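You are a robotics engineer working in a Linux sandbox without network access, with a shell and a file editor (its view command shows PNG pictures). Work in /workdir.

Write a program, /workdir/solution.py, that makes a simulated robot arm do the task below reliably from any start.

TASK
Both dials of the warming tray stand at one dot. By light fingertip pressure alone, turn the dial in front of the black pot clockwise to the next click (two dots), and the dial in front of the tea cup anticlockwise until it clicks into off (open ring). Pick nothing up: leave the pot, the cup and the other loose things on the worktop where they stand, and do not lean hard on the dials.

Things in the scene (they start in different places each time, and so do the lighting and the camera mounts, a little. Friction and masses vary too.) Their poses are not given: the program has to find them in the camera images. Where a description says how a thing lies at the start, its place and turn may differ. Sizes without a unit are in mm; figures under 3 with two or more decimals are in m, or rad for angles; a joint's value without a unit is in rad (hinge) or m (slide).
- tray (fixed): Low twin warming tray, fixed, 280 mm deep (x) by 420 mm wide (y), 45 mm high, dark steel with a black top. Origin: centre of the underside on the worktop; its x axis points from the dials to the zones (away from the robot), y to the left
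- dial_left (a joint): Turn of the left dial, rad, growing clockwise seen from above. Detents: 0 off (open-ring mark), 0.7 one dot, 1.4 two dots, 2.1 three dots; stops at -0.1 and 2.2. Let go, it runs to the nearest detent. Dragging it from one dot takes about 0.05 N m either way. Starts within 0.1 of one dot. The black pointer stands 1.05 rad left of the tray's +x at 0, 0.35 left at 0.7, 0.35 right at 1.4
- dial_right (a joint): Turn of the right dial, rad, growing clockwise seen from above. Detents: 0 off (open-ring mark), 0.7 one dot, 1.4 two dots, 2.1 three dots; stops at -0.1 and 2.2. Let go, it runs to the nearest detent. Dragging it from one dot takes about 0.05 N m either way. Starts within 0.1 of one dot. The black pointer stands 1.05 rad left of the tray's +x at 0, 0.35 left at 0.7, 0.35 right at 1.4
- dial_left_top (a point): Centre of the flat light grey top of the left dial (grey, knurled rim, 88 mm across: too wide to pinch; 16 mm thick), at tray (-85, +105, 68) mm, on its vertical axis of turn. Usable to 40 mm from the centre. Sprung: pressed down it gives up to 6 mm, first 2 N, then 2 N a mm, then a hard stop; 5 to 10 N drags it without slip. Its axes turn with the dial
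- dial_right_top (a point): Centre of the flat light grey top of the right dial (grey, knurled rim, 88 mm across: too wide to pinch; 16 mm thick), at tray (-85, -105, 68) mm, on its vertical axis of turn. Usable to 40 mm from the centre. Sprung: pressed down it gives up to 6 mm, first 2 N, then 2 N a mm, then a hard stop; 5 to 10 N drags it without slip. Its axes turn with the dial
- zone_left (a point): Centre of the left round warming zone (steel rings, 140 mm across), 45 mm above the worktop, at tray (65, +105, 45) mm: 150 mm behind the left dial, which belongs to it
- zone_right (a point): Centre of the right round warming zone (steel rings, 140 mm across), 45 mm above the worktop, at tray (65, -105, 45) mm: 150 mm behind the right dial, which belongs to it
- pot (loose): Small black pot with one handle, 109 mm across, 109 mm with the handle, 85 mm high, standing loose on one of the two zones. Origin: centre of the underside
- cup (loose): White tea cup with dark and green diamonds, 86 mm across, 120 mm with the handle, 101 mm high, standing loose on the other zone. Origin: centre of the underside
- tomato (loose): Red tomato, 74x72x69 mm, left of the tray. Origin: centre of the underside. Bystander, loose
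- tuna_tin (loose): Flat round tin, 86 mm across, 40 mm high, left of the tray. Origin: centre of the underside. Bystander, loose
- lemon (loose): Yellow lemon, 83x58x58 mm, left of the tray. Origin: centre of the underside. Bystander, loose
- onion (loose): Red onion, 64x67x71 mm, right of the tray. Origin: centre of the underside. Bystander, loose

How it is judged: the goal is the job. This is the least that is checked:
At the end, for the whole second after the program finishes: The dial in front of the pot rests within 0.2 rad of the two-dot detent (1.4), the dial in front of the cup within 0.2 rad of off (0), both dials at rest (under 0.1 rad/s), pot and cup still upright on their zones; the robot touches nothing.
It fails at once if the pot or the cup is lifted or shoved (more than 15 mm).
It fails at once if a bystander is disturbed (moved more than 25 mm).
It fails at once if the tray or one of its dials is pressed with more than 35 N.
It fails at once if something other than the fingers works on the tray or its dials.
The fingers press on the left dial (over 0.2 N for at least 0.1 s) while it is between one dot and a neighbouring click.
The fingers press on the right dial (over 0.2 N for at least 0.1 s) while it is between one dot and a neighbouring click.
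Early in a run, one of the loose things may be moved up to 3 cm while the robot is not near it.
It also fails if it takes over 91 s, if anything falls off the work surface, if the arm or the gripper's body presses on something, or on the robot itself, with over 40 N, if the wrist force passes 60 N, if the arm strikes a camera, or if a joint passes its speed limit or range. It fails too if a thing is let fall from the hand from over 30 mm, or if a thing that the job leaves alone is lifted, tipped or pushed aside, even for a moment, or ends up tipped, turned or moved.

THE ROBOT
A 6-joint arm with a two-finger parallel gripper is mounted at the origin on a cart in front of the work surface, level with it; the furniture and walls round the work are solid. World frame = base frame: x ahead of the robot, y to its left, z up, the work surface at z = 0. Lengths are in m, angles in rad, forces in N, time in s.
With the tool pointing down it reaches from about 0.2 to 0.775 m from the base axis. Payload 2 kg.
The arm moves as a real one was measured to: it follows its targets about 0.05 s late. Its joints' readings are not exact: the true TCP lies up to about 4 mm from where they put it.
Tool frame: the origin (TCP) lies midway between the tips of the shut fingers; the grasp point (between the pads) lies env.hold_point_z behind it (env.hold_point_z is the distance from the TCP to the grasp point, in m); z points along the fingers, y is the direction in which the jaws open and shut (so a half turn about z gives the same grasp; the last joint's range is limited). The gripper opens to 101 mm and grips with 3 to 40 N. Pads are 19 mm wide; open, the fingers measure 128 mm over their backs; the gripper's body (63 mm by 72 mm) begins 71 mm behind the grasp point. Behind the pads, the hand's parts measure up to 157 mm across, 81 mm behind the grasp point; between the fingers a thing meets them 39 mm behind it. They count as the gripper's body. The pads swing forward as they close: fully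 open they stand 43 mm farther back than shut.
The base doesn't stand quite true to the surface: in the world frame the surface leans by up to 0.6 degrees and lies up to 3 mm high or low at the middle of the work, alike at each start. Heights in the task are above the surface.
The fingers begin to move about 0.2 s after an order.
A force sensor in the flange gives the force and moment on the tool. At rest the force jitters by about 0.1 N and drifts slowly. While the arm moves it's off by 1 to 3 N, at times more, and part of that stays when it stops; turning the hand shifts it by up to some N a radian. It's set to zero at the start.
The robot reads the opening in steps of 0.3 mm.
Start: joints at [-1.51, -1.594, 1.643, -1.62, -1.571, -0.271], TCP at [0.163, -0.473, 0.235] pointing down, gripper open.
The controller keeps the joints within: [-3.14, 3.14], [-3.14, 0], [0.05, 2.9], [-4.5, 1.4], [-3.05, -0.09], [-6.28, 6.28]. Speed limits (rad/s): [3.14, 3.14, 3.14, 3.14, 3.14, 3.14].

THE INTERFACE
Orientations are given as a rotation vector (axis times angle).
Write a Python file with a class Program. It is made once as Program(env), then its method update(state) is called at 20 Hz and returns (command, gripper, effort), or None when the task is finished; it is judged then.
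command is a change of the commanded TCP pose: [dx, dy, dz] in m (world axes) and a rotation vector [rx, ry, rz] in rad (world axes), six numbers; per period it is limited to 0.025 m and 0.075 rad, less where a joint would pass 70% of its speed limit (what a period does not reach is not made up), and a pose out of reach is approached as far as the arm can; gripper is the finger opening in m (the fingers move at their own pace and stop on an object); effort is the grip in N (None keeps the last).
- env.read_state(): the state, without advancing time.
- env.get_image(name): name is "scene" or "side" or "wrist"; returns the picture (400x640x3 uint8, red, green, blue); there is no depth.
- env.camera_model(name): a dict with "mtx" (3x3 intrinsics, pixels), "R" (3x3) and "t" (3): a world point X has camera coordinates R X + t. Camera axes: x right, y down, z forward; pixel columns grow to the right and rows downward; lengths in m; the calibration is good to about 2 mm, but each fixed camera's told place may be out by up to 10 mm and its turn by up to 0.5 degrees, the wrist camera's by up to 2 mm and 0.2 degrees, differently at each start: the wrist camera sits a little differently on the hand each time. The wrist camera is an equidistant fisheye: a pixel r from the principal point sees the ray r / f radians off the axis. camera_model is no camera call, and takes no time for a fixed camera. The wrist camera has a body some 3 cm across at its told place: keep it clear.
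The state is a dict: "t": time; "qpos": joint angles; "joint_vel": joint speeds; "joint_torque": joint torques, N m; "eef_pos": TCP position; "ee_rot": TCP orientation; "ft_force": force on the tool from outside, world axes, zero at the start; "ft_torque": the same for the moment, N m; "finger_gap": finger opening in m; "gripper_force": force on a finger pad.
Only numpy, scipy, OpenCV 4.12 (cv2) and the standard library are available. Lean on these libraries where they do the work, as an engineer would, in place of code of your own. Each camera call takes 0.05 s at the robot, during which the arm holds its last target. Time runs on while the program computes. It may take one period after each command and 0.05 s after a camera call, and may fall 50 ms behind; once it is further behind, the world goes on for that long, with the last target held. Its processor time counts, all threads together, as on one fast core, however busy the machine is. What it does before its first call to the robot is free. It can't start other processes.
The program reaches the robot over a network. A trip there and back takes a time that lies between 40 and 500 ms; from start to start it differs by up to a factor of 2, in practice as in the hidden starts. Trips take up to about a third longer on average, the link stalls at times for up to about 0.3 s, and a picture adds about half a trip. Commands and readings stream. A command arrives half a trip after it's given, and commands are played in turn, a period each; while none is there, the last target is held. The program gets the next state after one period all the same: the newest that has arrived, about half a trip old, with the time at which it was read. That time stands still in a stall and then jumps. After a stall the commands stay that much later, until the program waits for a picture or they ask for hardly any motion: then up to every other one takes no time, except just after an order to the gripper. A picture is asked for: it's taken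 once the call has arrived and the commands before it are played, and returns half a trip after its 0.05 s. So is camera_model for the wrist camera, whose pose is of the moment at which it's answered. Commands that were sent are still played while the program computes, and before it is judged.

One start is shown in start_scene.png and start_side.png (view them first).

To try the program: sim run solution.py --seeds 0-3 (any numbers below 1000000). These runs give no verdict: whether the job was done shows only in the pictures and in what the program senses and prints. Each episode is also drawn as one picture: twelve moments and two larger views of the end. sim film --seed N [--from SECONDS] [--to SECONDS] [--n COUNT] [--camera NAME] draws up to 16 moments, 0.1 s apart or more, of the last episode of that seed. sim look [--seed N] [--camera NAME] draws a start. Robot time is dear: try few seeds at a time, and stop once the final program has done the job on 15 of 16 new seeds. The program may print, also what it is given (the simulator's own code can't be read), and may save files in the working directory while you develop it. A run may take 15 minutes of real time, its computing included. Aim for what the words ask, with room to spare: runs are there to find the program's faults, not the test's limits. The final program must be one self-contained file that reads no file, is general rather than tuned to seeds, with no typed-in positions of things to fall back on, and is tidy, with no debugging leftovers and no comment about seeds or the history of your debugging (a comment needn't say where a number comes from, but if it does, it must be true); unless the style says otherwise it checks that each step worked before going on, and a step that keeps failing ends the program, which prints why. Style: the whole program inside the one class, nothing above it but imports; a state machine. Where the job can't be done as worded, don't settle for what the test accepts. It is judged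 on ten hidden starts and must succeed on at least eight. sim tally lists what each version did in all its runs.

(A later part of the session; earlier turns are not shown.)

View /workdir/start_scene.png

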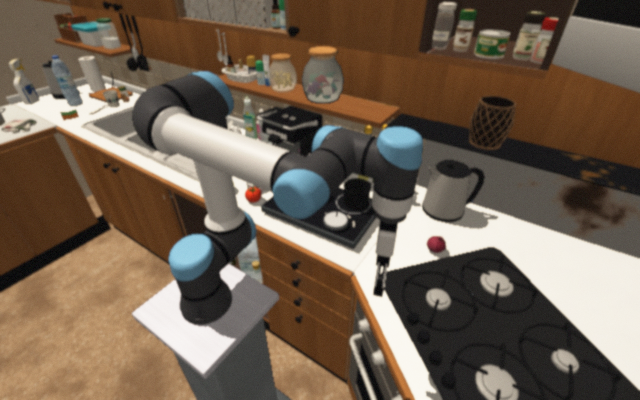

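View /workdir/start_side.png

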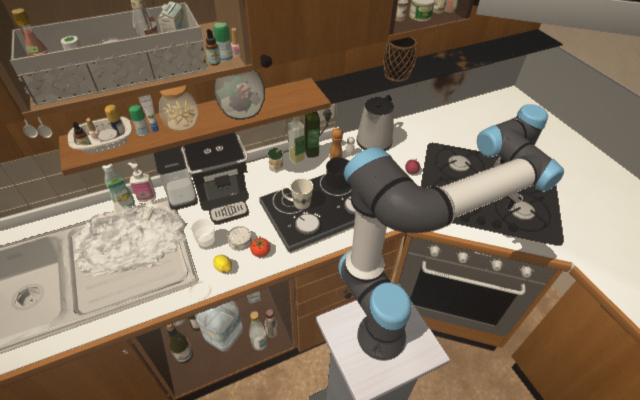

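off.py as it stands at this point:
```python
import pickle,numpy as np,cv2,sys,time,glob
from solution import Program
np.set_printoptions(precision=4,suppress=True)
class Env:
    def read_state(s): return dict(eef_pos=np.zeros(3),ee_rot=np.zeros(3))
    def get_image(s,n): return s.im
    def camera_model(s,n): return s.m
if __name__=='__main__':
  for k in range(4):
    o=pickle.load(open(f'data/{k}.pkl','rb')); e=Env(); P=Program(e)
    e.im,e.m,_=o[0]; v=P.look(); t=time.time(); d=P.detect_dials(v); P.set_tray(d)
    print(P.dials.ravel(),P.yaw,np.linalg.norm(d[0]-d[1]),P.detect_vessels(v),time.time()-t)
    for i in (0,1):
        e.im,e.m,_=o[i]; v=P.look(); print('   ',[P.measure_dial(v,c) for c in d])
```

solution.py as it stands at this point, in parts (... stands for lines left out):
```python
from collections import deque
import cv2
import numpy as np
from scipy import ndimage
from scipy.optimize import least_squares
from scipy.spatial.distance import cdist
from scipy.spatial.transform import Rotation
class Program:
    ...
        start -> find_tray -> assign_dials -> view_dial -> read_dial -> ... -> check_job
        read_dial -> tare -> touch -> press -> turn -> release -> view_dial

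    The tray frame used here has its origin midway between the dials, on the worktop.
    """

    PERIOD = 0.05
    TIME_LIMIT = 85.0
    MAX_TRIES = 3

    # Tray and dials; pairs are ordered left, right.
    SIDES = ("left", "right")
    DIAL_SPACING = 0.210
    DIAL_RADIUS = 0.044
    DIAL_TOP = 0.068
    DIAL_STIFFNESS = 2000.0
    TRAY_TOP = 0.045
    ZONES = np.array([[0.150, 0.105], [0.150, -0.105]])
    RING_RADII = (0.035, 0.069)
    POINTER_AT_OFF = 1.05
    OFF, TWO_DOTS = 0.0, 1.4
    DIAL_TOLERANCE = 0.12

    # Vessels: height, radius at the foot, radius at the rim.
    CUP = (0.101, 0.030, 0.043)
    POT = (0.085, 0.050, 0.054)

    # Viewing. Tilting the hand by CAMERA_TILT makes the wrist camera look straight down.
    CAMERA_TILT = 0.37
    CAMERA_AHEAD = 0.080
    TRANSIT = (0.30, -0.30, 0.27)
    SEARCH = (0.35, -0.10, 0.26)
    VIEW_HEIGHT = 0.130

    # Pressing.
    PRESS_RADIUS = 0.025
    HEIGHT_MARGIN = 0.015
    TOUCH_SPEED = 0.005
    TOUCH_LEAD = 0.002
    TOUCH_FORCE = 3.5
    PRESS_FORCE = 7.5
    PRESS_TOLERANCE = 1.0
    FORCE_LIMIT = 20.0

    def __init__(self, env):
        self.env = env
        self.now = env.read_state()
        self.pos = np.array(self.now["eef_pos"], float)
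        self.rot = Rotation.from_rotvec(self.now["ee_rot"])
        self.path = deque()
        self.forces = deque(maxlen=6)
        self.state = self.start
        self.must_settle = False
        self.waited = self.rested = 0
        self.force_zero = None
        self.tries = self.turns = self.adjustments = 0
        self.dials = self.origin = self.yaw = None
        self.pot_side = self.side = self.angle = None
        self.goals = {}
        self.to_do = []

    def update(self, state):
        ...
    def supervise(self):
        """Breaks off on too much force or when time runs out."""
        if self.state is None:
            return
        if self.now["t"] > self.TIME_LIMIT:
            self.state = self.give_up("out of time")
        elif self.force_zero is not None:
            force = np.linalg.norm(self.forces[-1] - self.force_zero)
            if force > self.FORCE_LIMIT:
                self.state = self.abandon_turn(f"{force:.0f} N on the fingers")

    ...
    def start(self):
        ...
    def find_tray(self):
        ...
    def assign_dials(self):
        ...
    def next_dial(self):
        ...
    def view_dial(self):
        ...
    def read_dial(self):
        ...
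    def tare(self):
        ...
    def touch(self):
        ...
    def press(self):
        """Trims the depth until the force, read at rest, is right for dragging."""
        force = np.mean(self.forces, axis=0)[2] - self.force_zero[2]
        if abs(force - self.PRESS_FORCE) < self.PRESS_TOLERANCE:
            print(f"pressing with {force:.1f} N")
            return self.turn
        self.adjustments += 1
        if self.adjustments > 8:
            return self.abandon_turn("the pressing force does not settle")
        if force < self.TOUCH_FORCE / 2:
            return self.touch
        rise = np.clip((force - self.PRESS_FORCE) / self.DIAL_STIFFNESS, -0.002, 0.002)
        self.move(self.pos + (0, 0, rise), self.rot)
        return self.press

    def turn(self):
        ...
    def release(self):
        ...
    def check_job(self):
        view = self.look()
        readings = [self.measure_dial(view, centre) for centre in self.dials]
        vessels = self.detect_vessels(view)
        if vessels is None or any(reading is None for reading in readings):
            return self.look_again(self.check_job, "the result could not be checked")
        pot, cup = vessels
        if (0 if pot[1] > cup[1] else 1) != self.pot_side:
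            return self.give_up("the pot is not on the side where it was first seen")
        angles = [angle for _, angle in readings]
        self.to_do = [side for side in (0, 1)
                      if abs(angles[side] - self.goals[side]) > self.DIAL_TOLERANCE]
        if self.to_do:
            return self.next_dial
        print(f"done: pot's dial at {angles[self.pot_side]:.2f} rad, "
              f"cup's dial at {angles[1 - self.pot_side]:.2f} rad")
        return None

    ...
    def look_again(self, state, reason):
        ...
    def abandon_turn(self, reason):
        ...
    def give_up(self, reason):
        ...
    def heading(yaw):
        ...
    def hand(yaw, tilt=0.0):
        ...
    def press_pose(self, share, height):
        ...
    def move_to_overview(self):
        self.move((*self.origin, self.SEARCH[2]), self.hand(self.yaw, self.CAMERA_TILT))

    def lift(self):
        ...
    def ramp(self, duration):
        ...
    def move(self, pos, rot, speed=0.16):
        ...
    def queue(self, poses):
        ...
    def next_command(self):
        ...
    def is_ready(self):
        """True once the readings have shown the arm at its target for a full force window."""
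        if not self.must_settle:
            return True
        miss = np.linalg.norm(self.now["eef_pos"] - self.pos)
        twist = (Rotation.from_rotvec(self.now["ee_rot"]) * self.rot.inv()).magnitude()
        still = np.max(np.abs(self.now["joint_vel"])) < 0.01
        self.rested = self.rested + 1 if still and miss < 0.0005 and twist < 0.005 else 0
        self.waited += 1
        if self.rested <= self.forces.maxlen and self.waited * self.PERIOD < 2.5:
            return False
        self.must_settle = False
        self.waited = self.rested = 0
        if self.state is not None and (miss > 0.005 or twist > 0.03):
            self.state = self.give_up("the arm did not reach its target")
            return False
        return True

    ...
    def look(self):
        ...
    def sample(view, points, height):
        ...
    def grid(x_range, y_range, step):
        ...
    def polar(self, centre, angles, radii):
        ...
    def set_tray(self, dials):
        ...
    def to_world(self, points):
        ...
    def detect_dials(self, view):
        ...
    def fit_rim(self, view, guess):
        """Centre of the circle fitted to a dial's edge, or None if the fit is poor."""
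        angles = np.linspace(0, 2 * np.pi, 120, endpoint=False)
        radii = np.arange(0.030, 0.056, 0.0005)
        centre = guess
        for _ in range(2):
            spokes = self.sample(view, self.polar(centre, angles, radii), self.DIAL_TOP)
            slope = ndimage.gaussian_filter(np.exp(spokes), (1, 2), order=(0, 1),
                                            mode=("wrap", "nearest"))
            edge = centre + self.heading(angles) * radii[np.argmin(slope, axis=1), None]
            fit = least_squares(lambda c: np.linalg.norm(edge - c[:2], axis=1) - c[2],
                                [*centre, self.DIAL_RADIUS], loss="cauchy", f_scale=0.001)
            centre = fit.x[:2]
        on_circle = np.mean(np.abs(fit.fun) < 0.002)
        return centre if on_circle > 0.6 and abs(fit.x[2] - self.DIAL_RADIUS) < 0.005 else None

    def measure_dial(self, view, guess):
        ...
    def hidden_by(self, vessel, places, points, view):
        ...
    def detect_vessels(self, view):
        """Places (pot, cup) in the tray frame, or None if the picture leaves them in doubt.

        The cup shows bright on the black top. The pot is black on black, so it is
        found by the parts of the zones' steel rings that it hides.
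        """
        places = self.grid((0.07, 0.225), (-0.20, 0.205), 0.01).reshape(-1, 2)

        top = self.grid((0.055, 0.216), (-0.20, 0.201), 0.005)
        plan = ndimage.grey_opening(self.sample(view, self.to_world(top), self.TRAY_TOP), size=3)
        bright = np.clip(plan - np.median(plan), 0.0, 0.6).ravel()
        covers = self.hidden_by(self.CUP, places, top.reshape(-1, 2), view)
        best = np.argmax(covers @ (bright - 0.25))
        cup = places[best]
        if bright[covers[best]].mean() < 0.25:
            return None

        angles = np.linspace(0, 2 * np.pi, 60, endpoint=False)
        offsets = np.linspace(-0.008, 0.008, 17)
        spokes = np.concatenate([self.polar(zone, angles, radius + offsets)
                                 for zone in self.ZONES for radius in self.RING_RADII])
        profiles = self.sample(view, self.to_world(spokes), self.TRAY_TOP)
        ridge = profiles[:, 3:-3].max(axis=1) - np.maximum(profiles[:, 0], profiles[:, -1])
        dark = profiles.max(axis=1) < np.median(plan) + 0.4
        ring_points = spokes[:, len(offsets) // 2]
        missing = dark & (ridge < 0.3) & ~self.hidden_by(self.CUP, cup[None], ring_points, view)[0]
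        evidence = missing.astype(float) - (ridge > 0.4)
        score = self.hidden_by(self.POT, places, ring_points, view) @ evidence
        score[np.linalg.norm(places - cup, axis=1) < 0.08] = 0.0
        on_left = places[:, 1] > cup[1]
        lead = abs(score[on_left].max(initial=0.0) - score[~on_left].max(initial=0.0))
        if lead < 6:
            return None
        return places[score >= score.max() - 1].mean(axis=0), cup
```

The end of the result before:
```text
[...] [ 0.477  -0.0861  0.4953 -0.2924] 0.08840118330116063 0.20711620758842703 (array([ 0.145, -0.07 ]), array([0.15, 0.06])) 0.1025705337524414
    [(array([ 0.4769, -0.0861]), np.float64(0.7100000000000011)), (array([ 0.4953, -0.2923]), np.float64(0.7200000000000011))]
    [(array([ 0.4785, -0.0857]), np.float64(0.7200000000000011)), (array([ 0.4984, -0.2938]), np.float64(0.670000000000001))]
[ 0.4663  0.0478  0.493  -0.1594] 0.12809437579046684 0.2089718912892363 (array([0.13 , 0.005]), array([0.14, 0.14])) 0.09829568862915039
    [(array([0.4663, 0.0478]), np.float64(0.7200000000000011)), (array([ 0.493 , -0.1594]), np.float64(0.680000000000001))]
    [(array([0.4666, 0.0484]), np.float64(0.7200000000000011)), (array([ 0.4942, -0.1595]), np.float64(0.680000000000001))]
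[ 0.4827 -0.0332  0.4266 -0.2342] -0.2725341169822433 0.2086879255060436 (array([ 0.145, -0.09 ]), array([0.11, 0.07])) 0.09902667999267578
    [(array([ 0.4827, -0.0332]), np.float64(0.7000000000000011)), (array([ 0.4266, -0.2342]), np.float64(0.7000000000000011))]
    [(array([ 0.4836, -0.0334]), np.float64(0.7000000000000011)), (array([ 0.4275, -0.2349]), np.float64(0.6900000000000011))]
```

```bash
cd /workdir; cat > wrap.txt <<'E'

import pickle, os
Base = Program
class Program(Base):
    def __init__(s, env):
        s.log=[]; s.views=[]
        class E:
            read_state=staticmethod(env.read_state)
            def get_image(e,n): e.im=env.get_image(n); return e.im
            def camera_model(e,n):
                m=env.camera_model(n); s.views.append((e.im,m,s.state.__name__)); return m
        Base.__init__(s,E())
    def update(s,st):
        r=Base.update(s,st)
        s.log.append((st,s.pos.copy(),s.state.__name__ if s.state else 'end',s.force_zero))
        if r is None:
            name='data/r%s.pkl'%os.urandom(3).hex(); print(name)
            pickle.dump((s.log,s.views),open(name,'wb'))
        return r
E
cat solution.py wrap.txt > dev.py; sim run dev.py --seeds 1,5 | tee out.txt
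```

```text
seed 1: ran (53.3 s, 0.07 s of it while the program computed)
  peaks (forces smoothed over 0.04 s; joint_speed as a share of its limit): {'wrist_N': 7.99, 'joint_speed': 0.3}
  printed:
    pot: right dial, 115 mm from that zone's centre
    note: the pot is off its zone; going by the order of pot and cup
    cup: left dial, 45 mm from that zone's centre
    left dial at 0.70 rad, wanted 0.00
    pressing with 7.3 N
    left dial at 0.00 rad, wanted 0.00
    right dial at 0.68 rad, wanted 1.40
    pressing with 6.7 N
    right dial at 1.38 rad, wanted 1.40
    done: pot's dial at 1.38 rad, cup's dial at 0.02 rad
    data/rc16656.pkl
seed 5: ran (59.78 s, 0.1 s of it while the program computed)
  peaks (forces smoothed over 0.04 s; joint_speed as a share of its limit): {'wrist_N': 8.74, 'joint_speed': 0.29}
  printed:
    pot: left dial, 7 mm from that zone's centre
    cup: right dial, 18 mm from that zone's centre
    left dial at 0.65 rad, wanted 1.40
    pressing with 6.8 N
    left dial at 1.38 rad, wanted 1.40
    right dial at 0.65 rad, wanted 0.00
    pressing with 7.0 N
    right dial at -0.07 rad, wanted 0.00
    done: pot's dial at 1.43 rad, cup's dial at -0.02 rad
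    data/r791e66.pkl
seed 1 drawn, picture: /workdir/pics/film_7_1.png
seed 5 drawn, picture: /workdir/pics/film_7_5.png
2 run
```

```bash
cd /workdir; cat > plot.py <<'E'
import pickle,sys,numpy as np,cv2,itertools
rows=[];pl=[]
for f in sys.argv[1:]:
    log,views=pickle.load(open(f,'rb'))
    print(f,[(k,round(next(g)[0]['t'],1)) for k,g in itertools.groupby(log,key=lambda l:l[2])])
    im=np.full((300,1600,3),255,'u1')
    for y in (0,5,10): cv2.line(im,(0,220-y*15),(1600,220-y*15),(200,200,200))
    for st,p,n,z in log:
        x=int(st['t']*26)
        if z is not None:
            for v,c in zip(st['ft_force']-z,[(0,0,255),(0,160,0),(255,0,0)]): cv2.circle(im,(x,int(220-v*15)),1,c,-1)
        cv2.circle(im,(x,int(280-(st['eef_pos'][2]-.06)*8000)),1,(0,0,0),-1)
        cv2.circle(im,(x,int(280-(p[2]-.06)*8000)),0,(200,0,200),-1)
    rows.append(im); v=[cv2.resize(v[0][...,::-1],(533,333),interpolation=cv2.INTER_AREA) for v in views[1:7]]
    rows+= [np.pad(np.hstack(v[i:i+3]),((0,0),(0,1),(0,0))) for i in (0,3)]
cv2.imwrite('m.png',np.vstack(rows))
E
python3 plot.py $(grep -o 'data/r.*pkl' out.txt)
```

View /workdir/m.png

View /workdir/pics/film_7_5.png

```text
data/rc16656.pkl [('find_tray', 0.0), ('assign_dials', 3.5), ('next_dial', 6.7), ('view_dial', 7.9), ('read_dial', 7.9), ('tare', 10.0), ('touch', 13.1), ('press', 18.7), ('turn', 19.5), ('release', 19.6), ('view_dial', 22.8), ('read_dial', 24.5), ('next_dial', 26.3), ('view_dial', 27.5), ('read_dial', 27.5), ('tare', 29.6), ('touch', 32.9), ('press', 38.8), ('turn', 39.9), ('release', 39.9), ('view_dial', 43.3), ('read_dial', 45.1), ('next_dial', 46.9), ('check_job', 48.2), ('end', 50.3)]
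data/r791e66.pkl [('find_tray', 0.0), ('assign_dials', 3.6), ('next_dial', 7.2), ('view_dial', 8.8), ('read_dial', 8.9), ('tare', 11.0), ('touch', 14.8), ('press', 20.9), ('turn', 21.8), ('release', 21.8), ('view_dial', 25.4), ('read_dial', 27.3), ('next_dial', 29.1), ('view_dial', 30.5), ('read_dial', 30.5), ('tare', 32.8), ('touch', 36.4), ('press', 43.4), ('turn', 44.4), ('release', 44.4), ('view_dial', 49.1), ('read_dial', 50.9), ('next_dial', 52.7), ('check_job', 54.3), ('end', 56.5)]
```

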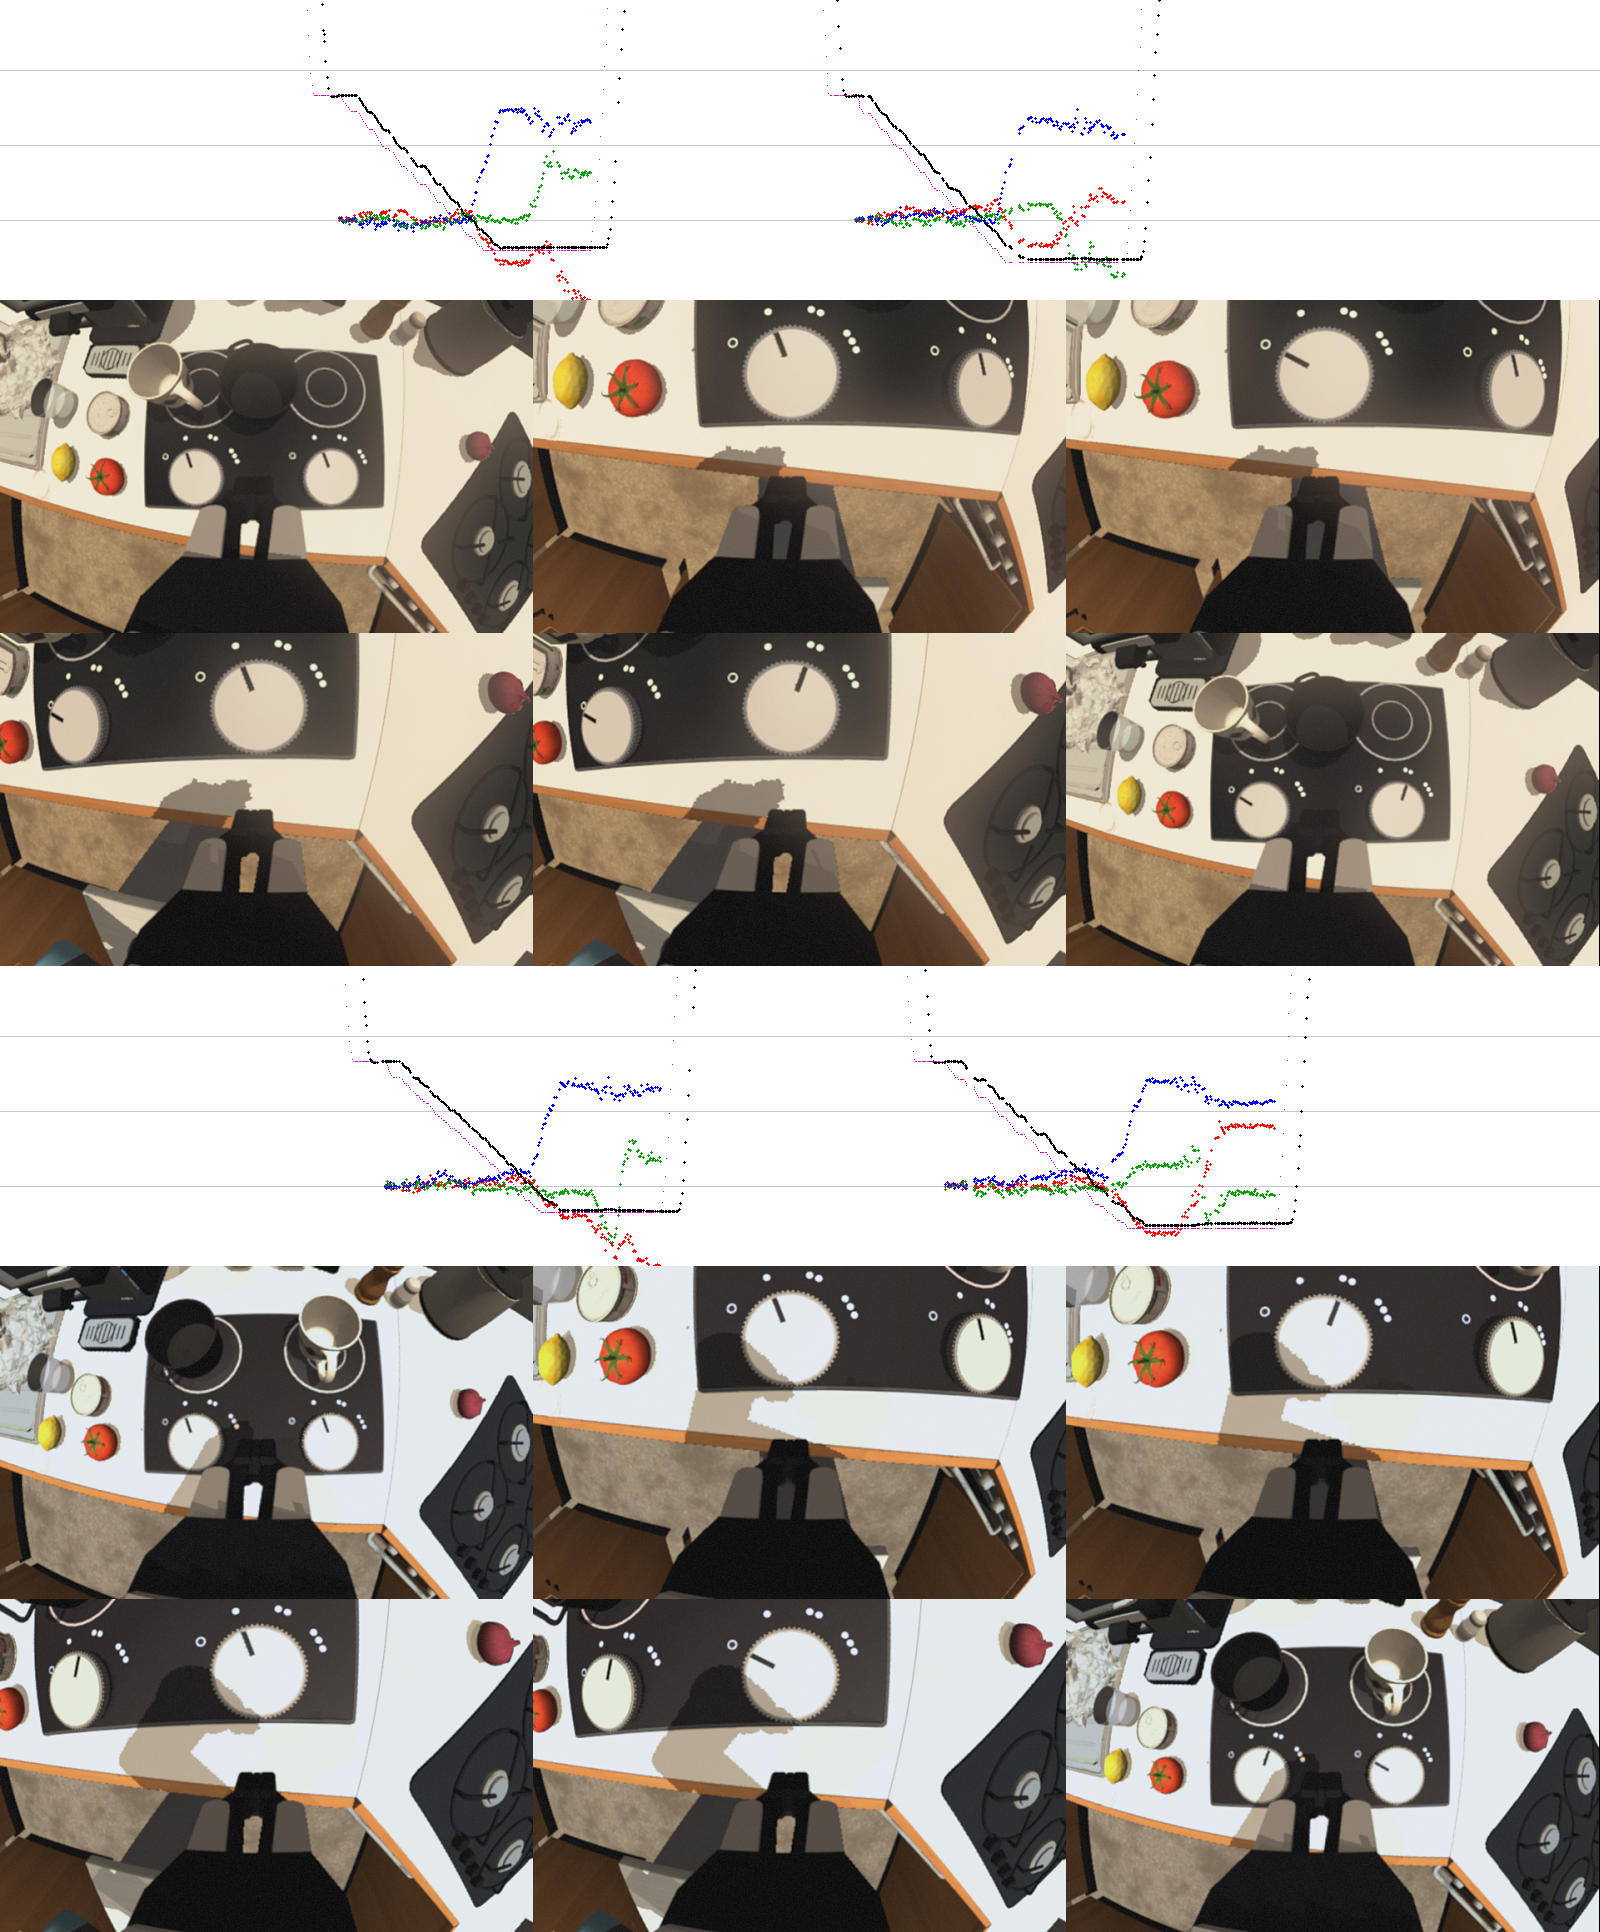

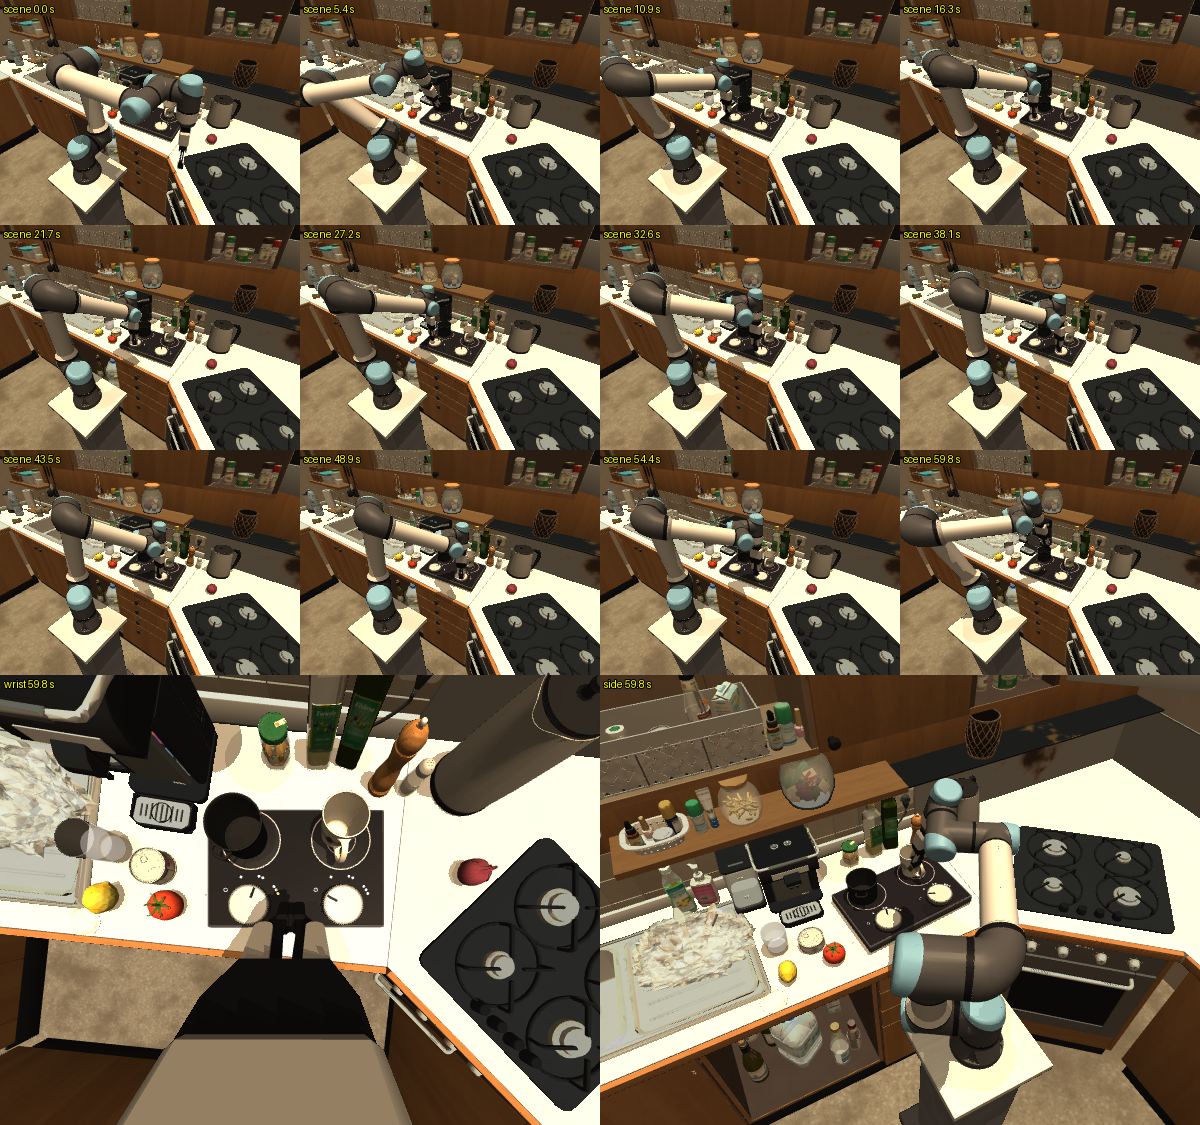

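```bash
cd /workdir; python3 - <<'E'
s=open('solution.py').read()
def rep(a,b):
    global s
    assert a in s,a
    s=s.replace(a,b)
rep('''            slope = ndimage.gaussian_filter(np.exp(spokes), (1, 2), order=(0, 1),
                                            mode=("wrap", "nearest"))
''','''            slope = ndimage.gaussian_filter(spokes, (2, 3), order=(0, 1), mode=("wrap", "nearest"))
''')
rep('''        self.move((*self.origin, self.SEARCH[2]), self.hand(self.yaw, self.CAMERA_TILT))
''','''        spot = self.to_world(np.array([-self.OVERVIEW_BACK, 0.0]))
        self.move((*spot, self.SEARCH[2]), self.hand(self.yaw, self.CAMERA_TILT))
''')
rep('''    VIEW_HEIGHT = 0.130
''','''    OVERVIEW_BACK = 0.025
    VIEW_HEIGHT = 0.130
''')
rep("PRESS_TOLERANCE = 1.0","PRESS_TOLERANCE = 1.5")
rep("TOUCH_LEAD = 0.002","TOUCH_LEAD = 0.0025")
rep("TOUCH_SPEED = 0.005","TOUCH_SPEED = 0.006")
rep("DIAL_TOLERANCE = 0.12","DIAL_TOLERANCE = 0.15")
rep("miss < 0.0005","miss < 0.001")
rep('''        self.move(self.pos + (0, 0, rise), self.rot)
''','''        # So small a step does not show as a miss: hold it until its reading can be back.
        self.queue([(self.pos + (0, 0, rise), self.rot)] * round(self.LINK_DELAY / self.PERIOD))
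''')
rep('''    TIME_LIMIT''','''    LINK_DELAY = 0.8
    TIME_LIMIT''')
open('solution.py','w').write(s)
E
cat > off2.py <<'E'
from off import *
import solution
for f in sys.argv[1:]:
    log,views=pickle.load(open(f,'rb')); e=Env(); P=Program(e); print(f)
    for e.im,e.m,n in views:
        v=P.look()
        if n=='find_tray': P.set_tray(P.detect_dials(v)); print(P.dials.ravel(),P.yaw); continue
        eye=-e.m['R'].T@e.m['t']
        for i in ([np.argmin(np.linalg.norm(P.dials-eye[:2],axis=1))] if n=='read_dial' else [0,1]):
            r=P.measure_dial(v,P.dials[i]); print('  ',n,i,r and ((r[0]-P.dials[i])*1000,round(float(r[1]),2)))
E
python3 off2.py data/r*.pkl; python3 off.py
```

```text
data/r791e66.pkl
[ 0.4801  0.0392  0.5016 -0.1663] 0.10401230299149229
   assign_dials 0 (array([2.9578, 0.2305]), 0.68)
   assign_dials 1 (array([ 3.4694, -0.3911]), 0.72)
   read_dial 0 (array([2.5889, 1.5695]), 0.69)
   read_dial 0 (array([2.6304, 1.6607]), 1.4)
   read_dial 1 (array([ 2.5415, -0.8352]), 0.69)
   read_dial 1 (array([ 2.5121, -0.9102]), -0.03)
   check_job 0 (array([2.9148, 0.0544]), 1.38)
   check_job 1 (array([ 3.4128, -0.4572]), -0.01)
data/rc16656.pkl
[ 0.4657  0.047   0.4927 -0.1587] 0.13054271260059933
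   assign_dials 0 (array([ 2.2582, -0.9999]), 0.68)
   assign_dials 1 (array([ 2.2616, -0.7517]), 0.71)
   read_dial 0 (array([2.9644, 1.0637]), 0.7)
   read_dial 0 (array([2.8663, 0.9858]), -0.01)
   read_dial 1 (array([ 1.6944, -0.658 ]), 0.68)
   read_dial 1 (array([ 1.6785, -0.7622]), 1.4)
   check_job 0 (array([ 2.0657, -0.9134]), -0.02)
   check_job 1 (array([ 2.2335, -1.018 ]), 1.41)
[ 0.4527 -0.0584  0.4423 -0.2635] -0.05049213093599604 0.20536325475160144 (array([ 0.15, -0.05]), array([0.15, 0.12])) 0.098480224609375
    [(array([ 0.4527, -0.0584]), np.float64(0.680000000000001)), (array([ 0.4423, -0.2635]), np.float64(0.7200000000000011))]
    [(array([ 0.4546, -0.0581]), np.float64(0.670000000000001)), (array([ 0.4447, -0.2638]), np.float64(0.7100000000000011))]
[ 0.4772 -0.0859  0.4947 -0.2916] 0.08504685824315139 0.20652176741940081 (array([ 0.1433, -0.0667]), array([0.15, 0.06])) 0.08511161804199219
    [(array([ 0.4772, -0.0859]), np.float64(0.7100000000000011)), (array([ 0.4947, -0.2916]), np.float64(0.7500000000000011))]
    [(array([ 0.4789, -0.0861]), np.float64(0.7000000000000011)), (array([ 0.4973, -0.2917]), np.float64(0.7500000000000011))]
[ 0.466   0.0467  0.493  -0.159 ] 0.1306775121054725 0.20755140684809328 (array([0.13 , 0.005]), array([0.14, 0.14])) 0.08271312713623047
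    [(array([0.466 , 0.0468]), np.float64(0.6900000000000011)), (array([ 0.493, -0.159]), np.float64(0.6900000000000011))]
    [(array([0.4676, 0.0471]), np.float64(0.670000000000001)), (array([ 0.4949, -0.1589]), np.float64(0.6900000000000011))]
[ 0.4814 -0.0342  0.426  -0.2325] -0.27234414281067415 0.20583827783004877 (array([ 0.145, -0.09 ]), array([0.11, 0.07])) 0.0828707218170166
    [(array([ 0.4814, -0.0343]), np.float64(0.670000000000001)), (array([ 0.426 , -0.2325]), np.float64(0.7600000000000011))]
    [(array([ 0.4838, -0.0344]), np.float64(0.660000000000001)), (array([ 0.4283, -0.2321]), np.float64(0.7900000000000011))]
```

```bash
cd /workdir; cat solution.py wrap.txt > dev.py; sim run dev.py --seeds 10,13,18,20,30 | tee out.txt
cat > sheet.py <<'E'
import pickle,sys,numpy as np,cv2
rows=[]
for f in sys.argv[1:]:
    log,v=pickle.load(open(f,'rb'))
    F=[st['ft_force']-z for st,p,n,z in log if z is not None]
    print(f,'minz',round(min(l[0]['eef_pos'][2] for l in log),4),'maxFz',np.max(F,0)[2].round(1))
    rows.append(np.hstack([v[0][0][:260,60:580],v[1][0][:260,100:540],v[-1][0][:260,100:540]]))
cv2.imwrite('m.png',np.vstack(rows)[...,::-1])
E
python3 sheet.py $(grep -o 'data/r.*pkl' out.txt)
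```

View /workdir/m.png

```text
seed 10: ran (48.55 s, 0.07 s of it while the program computed)
  peaks (forces smoothed over 0.04 s; joint_speed as a share of its limit): {'wrist_N': 7.82, 'joint_speed': 0.31}
  printed:
    pot: right dial, 18 mm from that zone's centre
    cup: left dial, 45 mm from that zone's centre
    left dial at 0.70 rad, wanted 0.00
    pressing with 6.8 N
    left dial at 0.01 rad, wanted 0.00
    right dial at 0.70 rad, wanted 1.40
    pressing with 7.6 N
    right dial at 1.39 rad, wanted 1.40
    done: pot's dial at 1.42 rad, cup's dial at -0.01 rad
    data/rf0021d.pkl
seed 13: ran (49.38 s, 0.09 s of it while the program computed)
  peaks (forces smoothed over 0.04 s; joint_speed as a share of its limit): {'wrist_N': 12.22, 'joint_speed': 0.49}
  printed:
    pot: right dial, 40 mm from that zone's centre
    cup: left dial, 32 mm from that zone's centre
    left dial at 0.66 rad, wanted 0.00
    pressing with 7.6 N
    left dial at -0.03 rad, wanted 0.00
    right dial at 0.69 rad, wanted 1.40
    pressing with 7.6 N
    right dial at 1.41 rad, wanted 1.40
    done: pot's dial at 1.44 rad, cup's dial at -0.03 rad
    data/r6fe4f7.pkl
seed 18: ran (49.78 s, 0.05 s of it while the program computed)
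  peaks (forces smoothed over 0.04 s; joint_speed as a share of its limit): {'wrist_N': 12.42, 'joint_speed': 0.26}
  printed:
    pot: left dial, 11 mm from that zone's centre
    cup: right dial, 100 mm from that zone's centre
    note: the cup is off its zone; going by the order of pot and cup
    left dial at 0.69 rad, wanted 1.40
    pressing with 7.9 N
    left dial at 1.39 rad, wanted 1.40
    right dial at 0.69 rad, wanted 0.00
    pressing with 8.0 N
    right dial at 0.00 rad, wanted 0.00
    done: pot's dial at 1.36 rad, cup's dial at 0.02 rad
    data/rd3efa9.pkl
seed 20: ran (52.45 s, 0.06 s of it while the program computed)
  peaks (forces smoothed over 0.04 s; joint_speed as a share of its limit): {'wrist_N': 10.96, 'joint_speed': 0.3}
  printed:
    pot: left dial, 41 mm from that zone's centre
    cup: right dial, 75 mm from that zone's centre
    note: the cup is off its zone; going by the order of pot and cup
    left dial at 0.69 rad, wanted 1.40
    pressing with 8.2 N
    left dial at 1.39 rad, wanted 1.40
    right dial at 0.68 rad, wanted 0.00
    pressing with 7.7 N
    right dial at 0.00 rad, wanted 0.00
    done: pot's dial at 1.33 rad, cup's dial at 0.01 rad
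    data/r5485f0.pkl
seed 30: ran (47.89 s, 0.15 s of it while the program computed)
  peaks (forces smoothed over 0.04 s; joint_speed as a share of its limit): {'wrist_N': 10.06, 'joint_speed': 0.35}
  printed:
    pot: left dial, 32 mm from that zone's centre
    cup: right dial, 27 mm from that zone's centre
    left dial at 0.68 rad, wanted 1.40
    pressing with 7.4 N
    left dial at 1.39 rad, wanted 1.40
    right dial at 0.69 rad, wanted 0.00
    pressing with 8.2 N
    right dial at 0.01 rad, wanted 0.00
    done: pot's dial at 1.36 rad, cup's dial at 0.04 rad
    data/rf0dedd.pkl
seed 10 drawn, picture: /workdir/pics/film_12_10.png
seed 13 drawn, picture: /workdir/pics/film_12_13.png
seed 18 drawn, picture: /workdir/pics/film_12_18.png
seed 20 drawn, picture: /workdir/pics/film_12_20.png
seed 30 drawn, picture: /workdir/pics/film_12_30.png
5 run
data/rf0021d.pkl minz 0.0612 maxFz 7.8
data/r6fe4f7.pkl minz 0.0614 maxFz 9.0
data/rd3efa9.pkl minz 0.0626 maxFz 8.6
data/r5485f0.pkl minz 0.0614 maxFz 8.8
data/rf0dedd.pkl minz 0.0604 maxFz 8.8
```

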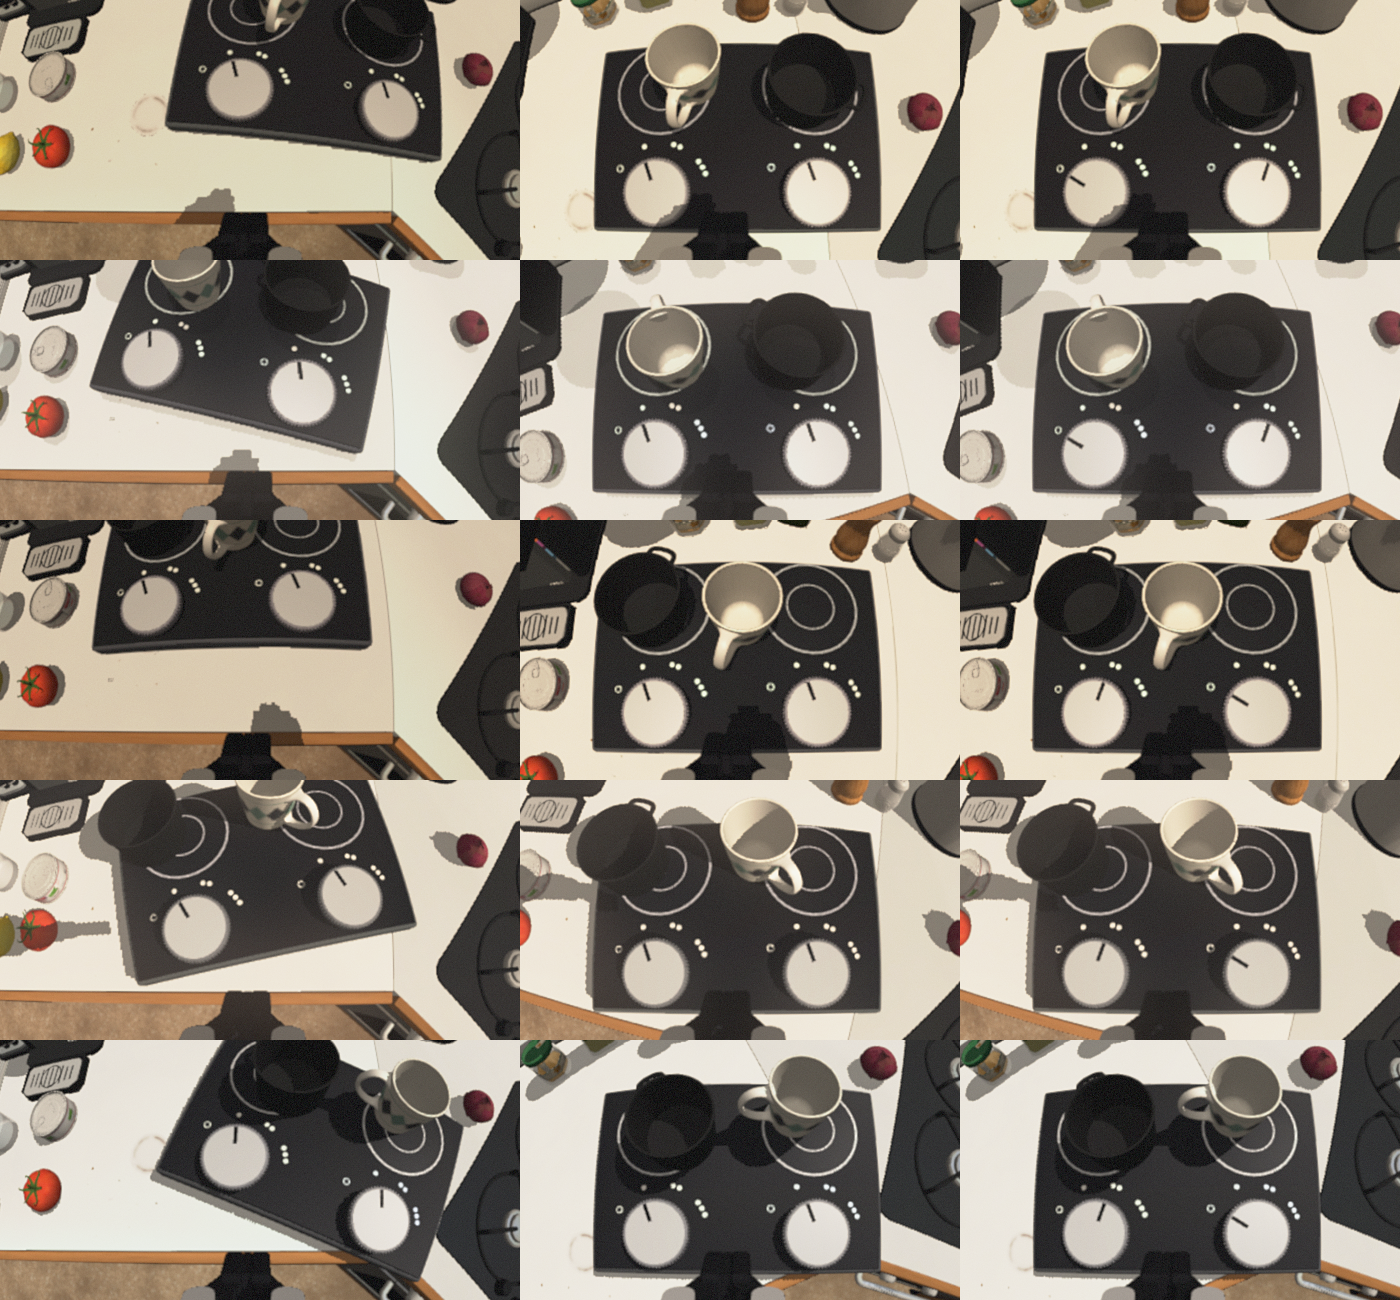

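```bash
cd /workdir; python3 - <<'E'
s=open('solution.py').read()
def rep(a,b):
    global s
    assert a in s,a
    s=s.replace(a,b)
rep("SEARCH = (0.35,","SEARCH = (0.34,")
rep("self.tries = self.turns = self.adjustments = 0","self.tries = self.turns = self.adjustments = self.rounds = 0")
rep('''        if self.to_do:
            return self.next_dial
''','''        if self.to_do:
            self.rounds += 1
            if self.rounds >= self.MAX_TRIES:
                return self.give_up("a dial keeps showing the wrong setting")
            return self.next_dial
''')
open('solution.py','w').write(s)
E
cat > off3.py <<'E'
from off import *
src=open('solution.py').read().replace("        if lead < 6:","        self.dbg=(lead,round(float(bright[covers[best]].mean()),2))\n        if lead < 6:").replace("        pair = np","        self.mer=round(float(merit.max()),2)\n        pair = np")
ns={};exec(src,ns)
rng=np.random.default_rng(0)
T={'id':lambda i:i,'dark':lambda i:i*.4+rng.normal(0,3,i.shape),'haze':lambda i:i*.65+80+rng.normal(0,3,i.shape),'blur':lambda i:cv2.GaussianBlur(i,(0,0),1.3)+rng.normal(0,5,i.shape),'bright':lambda i:i*1.6}
for f in glob.glob('data/r*.pkl'):
    log,V=pickle.load(open(f,'rb')); print(f)
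    for n,t in T.items():
        e=Env(); P=ns['Program'](e)
        def look(k): e.im=np.clip(t(V[k][0].astype('f4')),0,255).astype('u1'); e.m=V[k][1]; return P.look()
        d=P.detect_dials(look(0))
        if d is None: print('  ',n,'NO DIALS'); continue
        P.set_tray(d); P.dbg=None; r=P.detect_vessels(look(1))
        a=[P.measure_dial(look(k),d[i]) for k,i in((2,0),(3,0),(4,1),(5,1),(6,0),(6,1))]
        print('  ',n,P.mer,r and np.round(np.ravel(r),2),P.dbg,[x and round(float(x[1]),2) for x in a])
E
python3 off3.py
```

```text
data/r6fe4f7.pkl
   id 0.97 [ 0.13 -0.07  0.13  0.08] (np.float64(91.0), 0.57) [0.66, -0.03, 0.69, 1.41, -0.03, 1.44]
   dark 0.86 [ 0.13 -0.07  0.13  0.08] (np.float64(91.0), 0.56) [0.66, -0.03, 0.69, 1.41, -0.03, 1.43]
   haze 0.46 [ 0.13 -0.08  0.13  0.08] (np.float64(91.0), 0.32) [0.65, -0.05, 0.68, 1.41, -0.02, 1.42]
   blur 0.93 [ 0.13 -0.07  0.13  0.08] (np.float64(90.0), 0.58) [0.66, -0.03, 0.68, 1.41, -0.03, 1.43]
   bright 0.75 [ 0.13 -0.07  0.13  0.08] (np.float64(91.0), 0.57) [0.66, -0.03, 0.69, 1.41, -0.02, 1.43]
data/r5485f0.pkl
   id 0.92 [ 0.16  0.15  0.15 -0.03] (np.float64(43.0), 0.56) [0.69, 1.39, 0.68, 0.0, 1.33, 0.01]
   dark 0.82 [ 0.16  0.15  0.15 -0.03] (np.float64(43.0), 0.55) [0.68, 1.38, 0.68, 0.0, 1.33, 0.01]
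   haze 0.43 [ 0.15  0.14  0.16 -0.03] (np.float64(46.0), 0.36) [0.66, 1.36, 0.66, -0.01, 1.32, 0.01]
   blur 0.87 [ 0.16  0.15  0.14 -0.03] (np.float64(43.0), 0.54) [0.68, 1.38, 0.68, 0.0, 1.34, 0.01]
   bright 0.79 [ 0.16  0.15  0.15 -0.03] (np.float64(43.0), 0.56) [0.69, 1.39, 0.69, 0.01, 1.34, 0.03]
data/rf0021d.pkl
   id 1.0 [ 0.14 -0.09  0.15  0.06] (np.float64(85.0), 0.55) [0.7, 0.01, 0.7, 1.39, -0.01, 1.42]
   dark 0.86 [ 0.14 -0.09  0.15  0.06] (np.float64(85.0), 0.55) [0.7, 0.01, 0.7, 1.39, -0.01, 1.42]
   haze 0.41 [ 0.14 -0.08  0.16  0.06] (np.float64(91.0), 0.43) [0.7, 0.0, 0.69, 1.39, -0.01, 1.41]
   blur 0.96 [ 0.14 -0.09  0.14  0.06] (np.float64(85.0), 0.53) [0.69, 0.0, 0.7, 1.39, -0.01, 1.41]
   bright 1.0 [ 0.14 -0.09  0.15  0.06] (np.float64(85.0), 0.55) [0.7, 0.0, 0.7, 1.39, -0.01, 1.42]
data/rd3efa9.pkl
   id 1.19 [ 0.14  0.11  0.12 -0.01] (np.float64(82.0), 0.58) [0.69, 1.39, 0.69, 0.0, 1.36, 0.02]
   dark 1.02 [ 0.14  0.11  0.12 -0.01] (np.float64(82.0), 0.58) [0.69, 1.39, 0.69, 0.0, 1.37, 0.02]
   haze 0.48 [ 0.14  0.11  0.12 -0.01] (np.float64(82.0), 0.4) [0.69, 1.39, 0.69, 0.0, 1.37, 0.02]
   blur 1.1 [ 0.14  0.11  0.12 -0.01] (np.float64(82.0), 0.59) [0.69, 1.39, 0.69, 0.0, 1.37, 0.02]
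   bright 1.22 [ 0.14  0.11  0.12 -0.01] (np.float64(82.0), 0.58) [0.69, 1.39, 0.69, 0.0, 1.37, 0.02]
data/r791e66.pkl
   id 1.16 [ 0.15  0.11  0.16 -0.09] (np.float64(80.0), 0.5) [0.69, 1.4, 0.69, -0.03, 1.38, -0.01]
   dark 1.02 [ 0.14  0.11  0.16 -0.09] (np.float64(81.0), 0.47) [0.69, 1.4, 0.69, -0.02, 1.39, -0.02]
   haze 0.56 [ 0.14  0.11  0.19 -0.1 ] (np.float64(80.0), 0.38) [0.68, 1.39, 0.68, -0.03, 1.42, -0.01]
   blur 1.09 [ 0.14  0.11  0.15 -0.09] (np.float64(80.0), 0.48) [0.69, 1.39, 0.69, -0.03, 1.39, -0.02]
   bright 0.95 [ 0.15  0.11  0.16 -0.09] (np.float64(80.0), 0.51) [0.68, 1.39, 0.69, -0.03, 1.38, -0.01]
data/rc16656.pkl
   id 0.8 [0.14 0.01 0.15 0.14] (np.float64(28.0), 0.5) [0.7, -0.01, 0.68, 1.4, -0.02, 1.41]
   dark 0.72 [0.14 0.01 0.15 0.15] (np.float64(28.0), 0.5) [0.7, -0.01, 0.68, 1.4, -0.02, 1.4]
   haze 0.4 [0.14 0.07 0.16 0.16] (np.float64(44.0), 0.33) [0.69, -0.03, 0.68, 1.39, -0.01, 1.39]
   blur 0.76 [0.14 0.01 0.15 0.14] (np.float64(28.0), 0.51) [0.69, -0.02, 0.68, 1.4, -0.01, 1.41]
   bright 0.61 [0.14 0.01 0.15 0.14] (np.float64(27.0), 0.5) [0.7, 0.0, 0.68, 1.39, -0.02, 1.41]
data/rf0dedd.pkl
   id 1.08 [ 0.14  0.08  0.16 -0.08] (np.float64(94.0), 0.45) [0.68, 1.39, 0.69, 0.01, 1.36, 0.04]
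   dark 0.96 [ 0.14  0.08  0.17 -0.08] (np.float64(94.0), 0.44) [0.69, 1.39, 0.69, 0.01, 1.36, 0.04]
   haze 0.51 [ 0.12  0.08  0.22 -0.04] (np.float64(67.0), 0.35) [0.68, 1.39, 0.69, 0.0, 1.36, 0.02]
   blur 1.03 [ 0.14  0.08  0.12 -0.1 ] (np.float64(94.0), 0.39) [0.68, 1.38, 0.69, 0.01, 1.36, 0.03]
   bright 0.85 [ 0.14  0.08  0.12 -0.1 ] (np.float64(94.0), 0.39) [0.68, 1.39, 0.69, 0.01, 1.36, 0.03]
```

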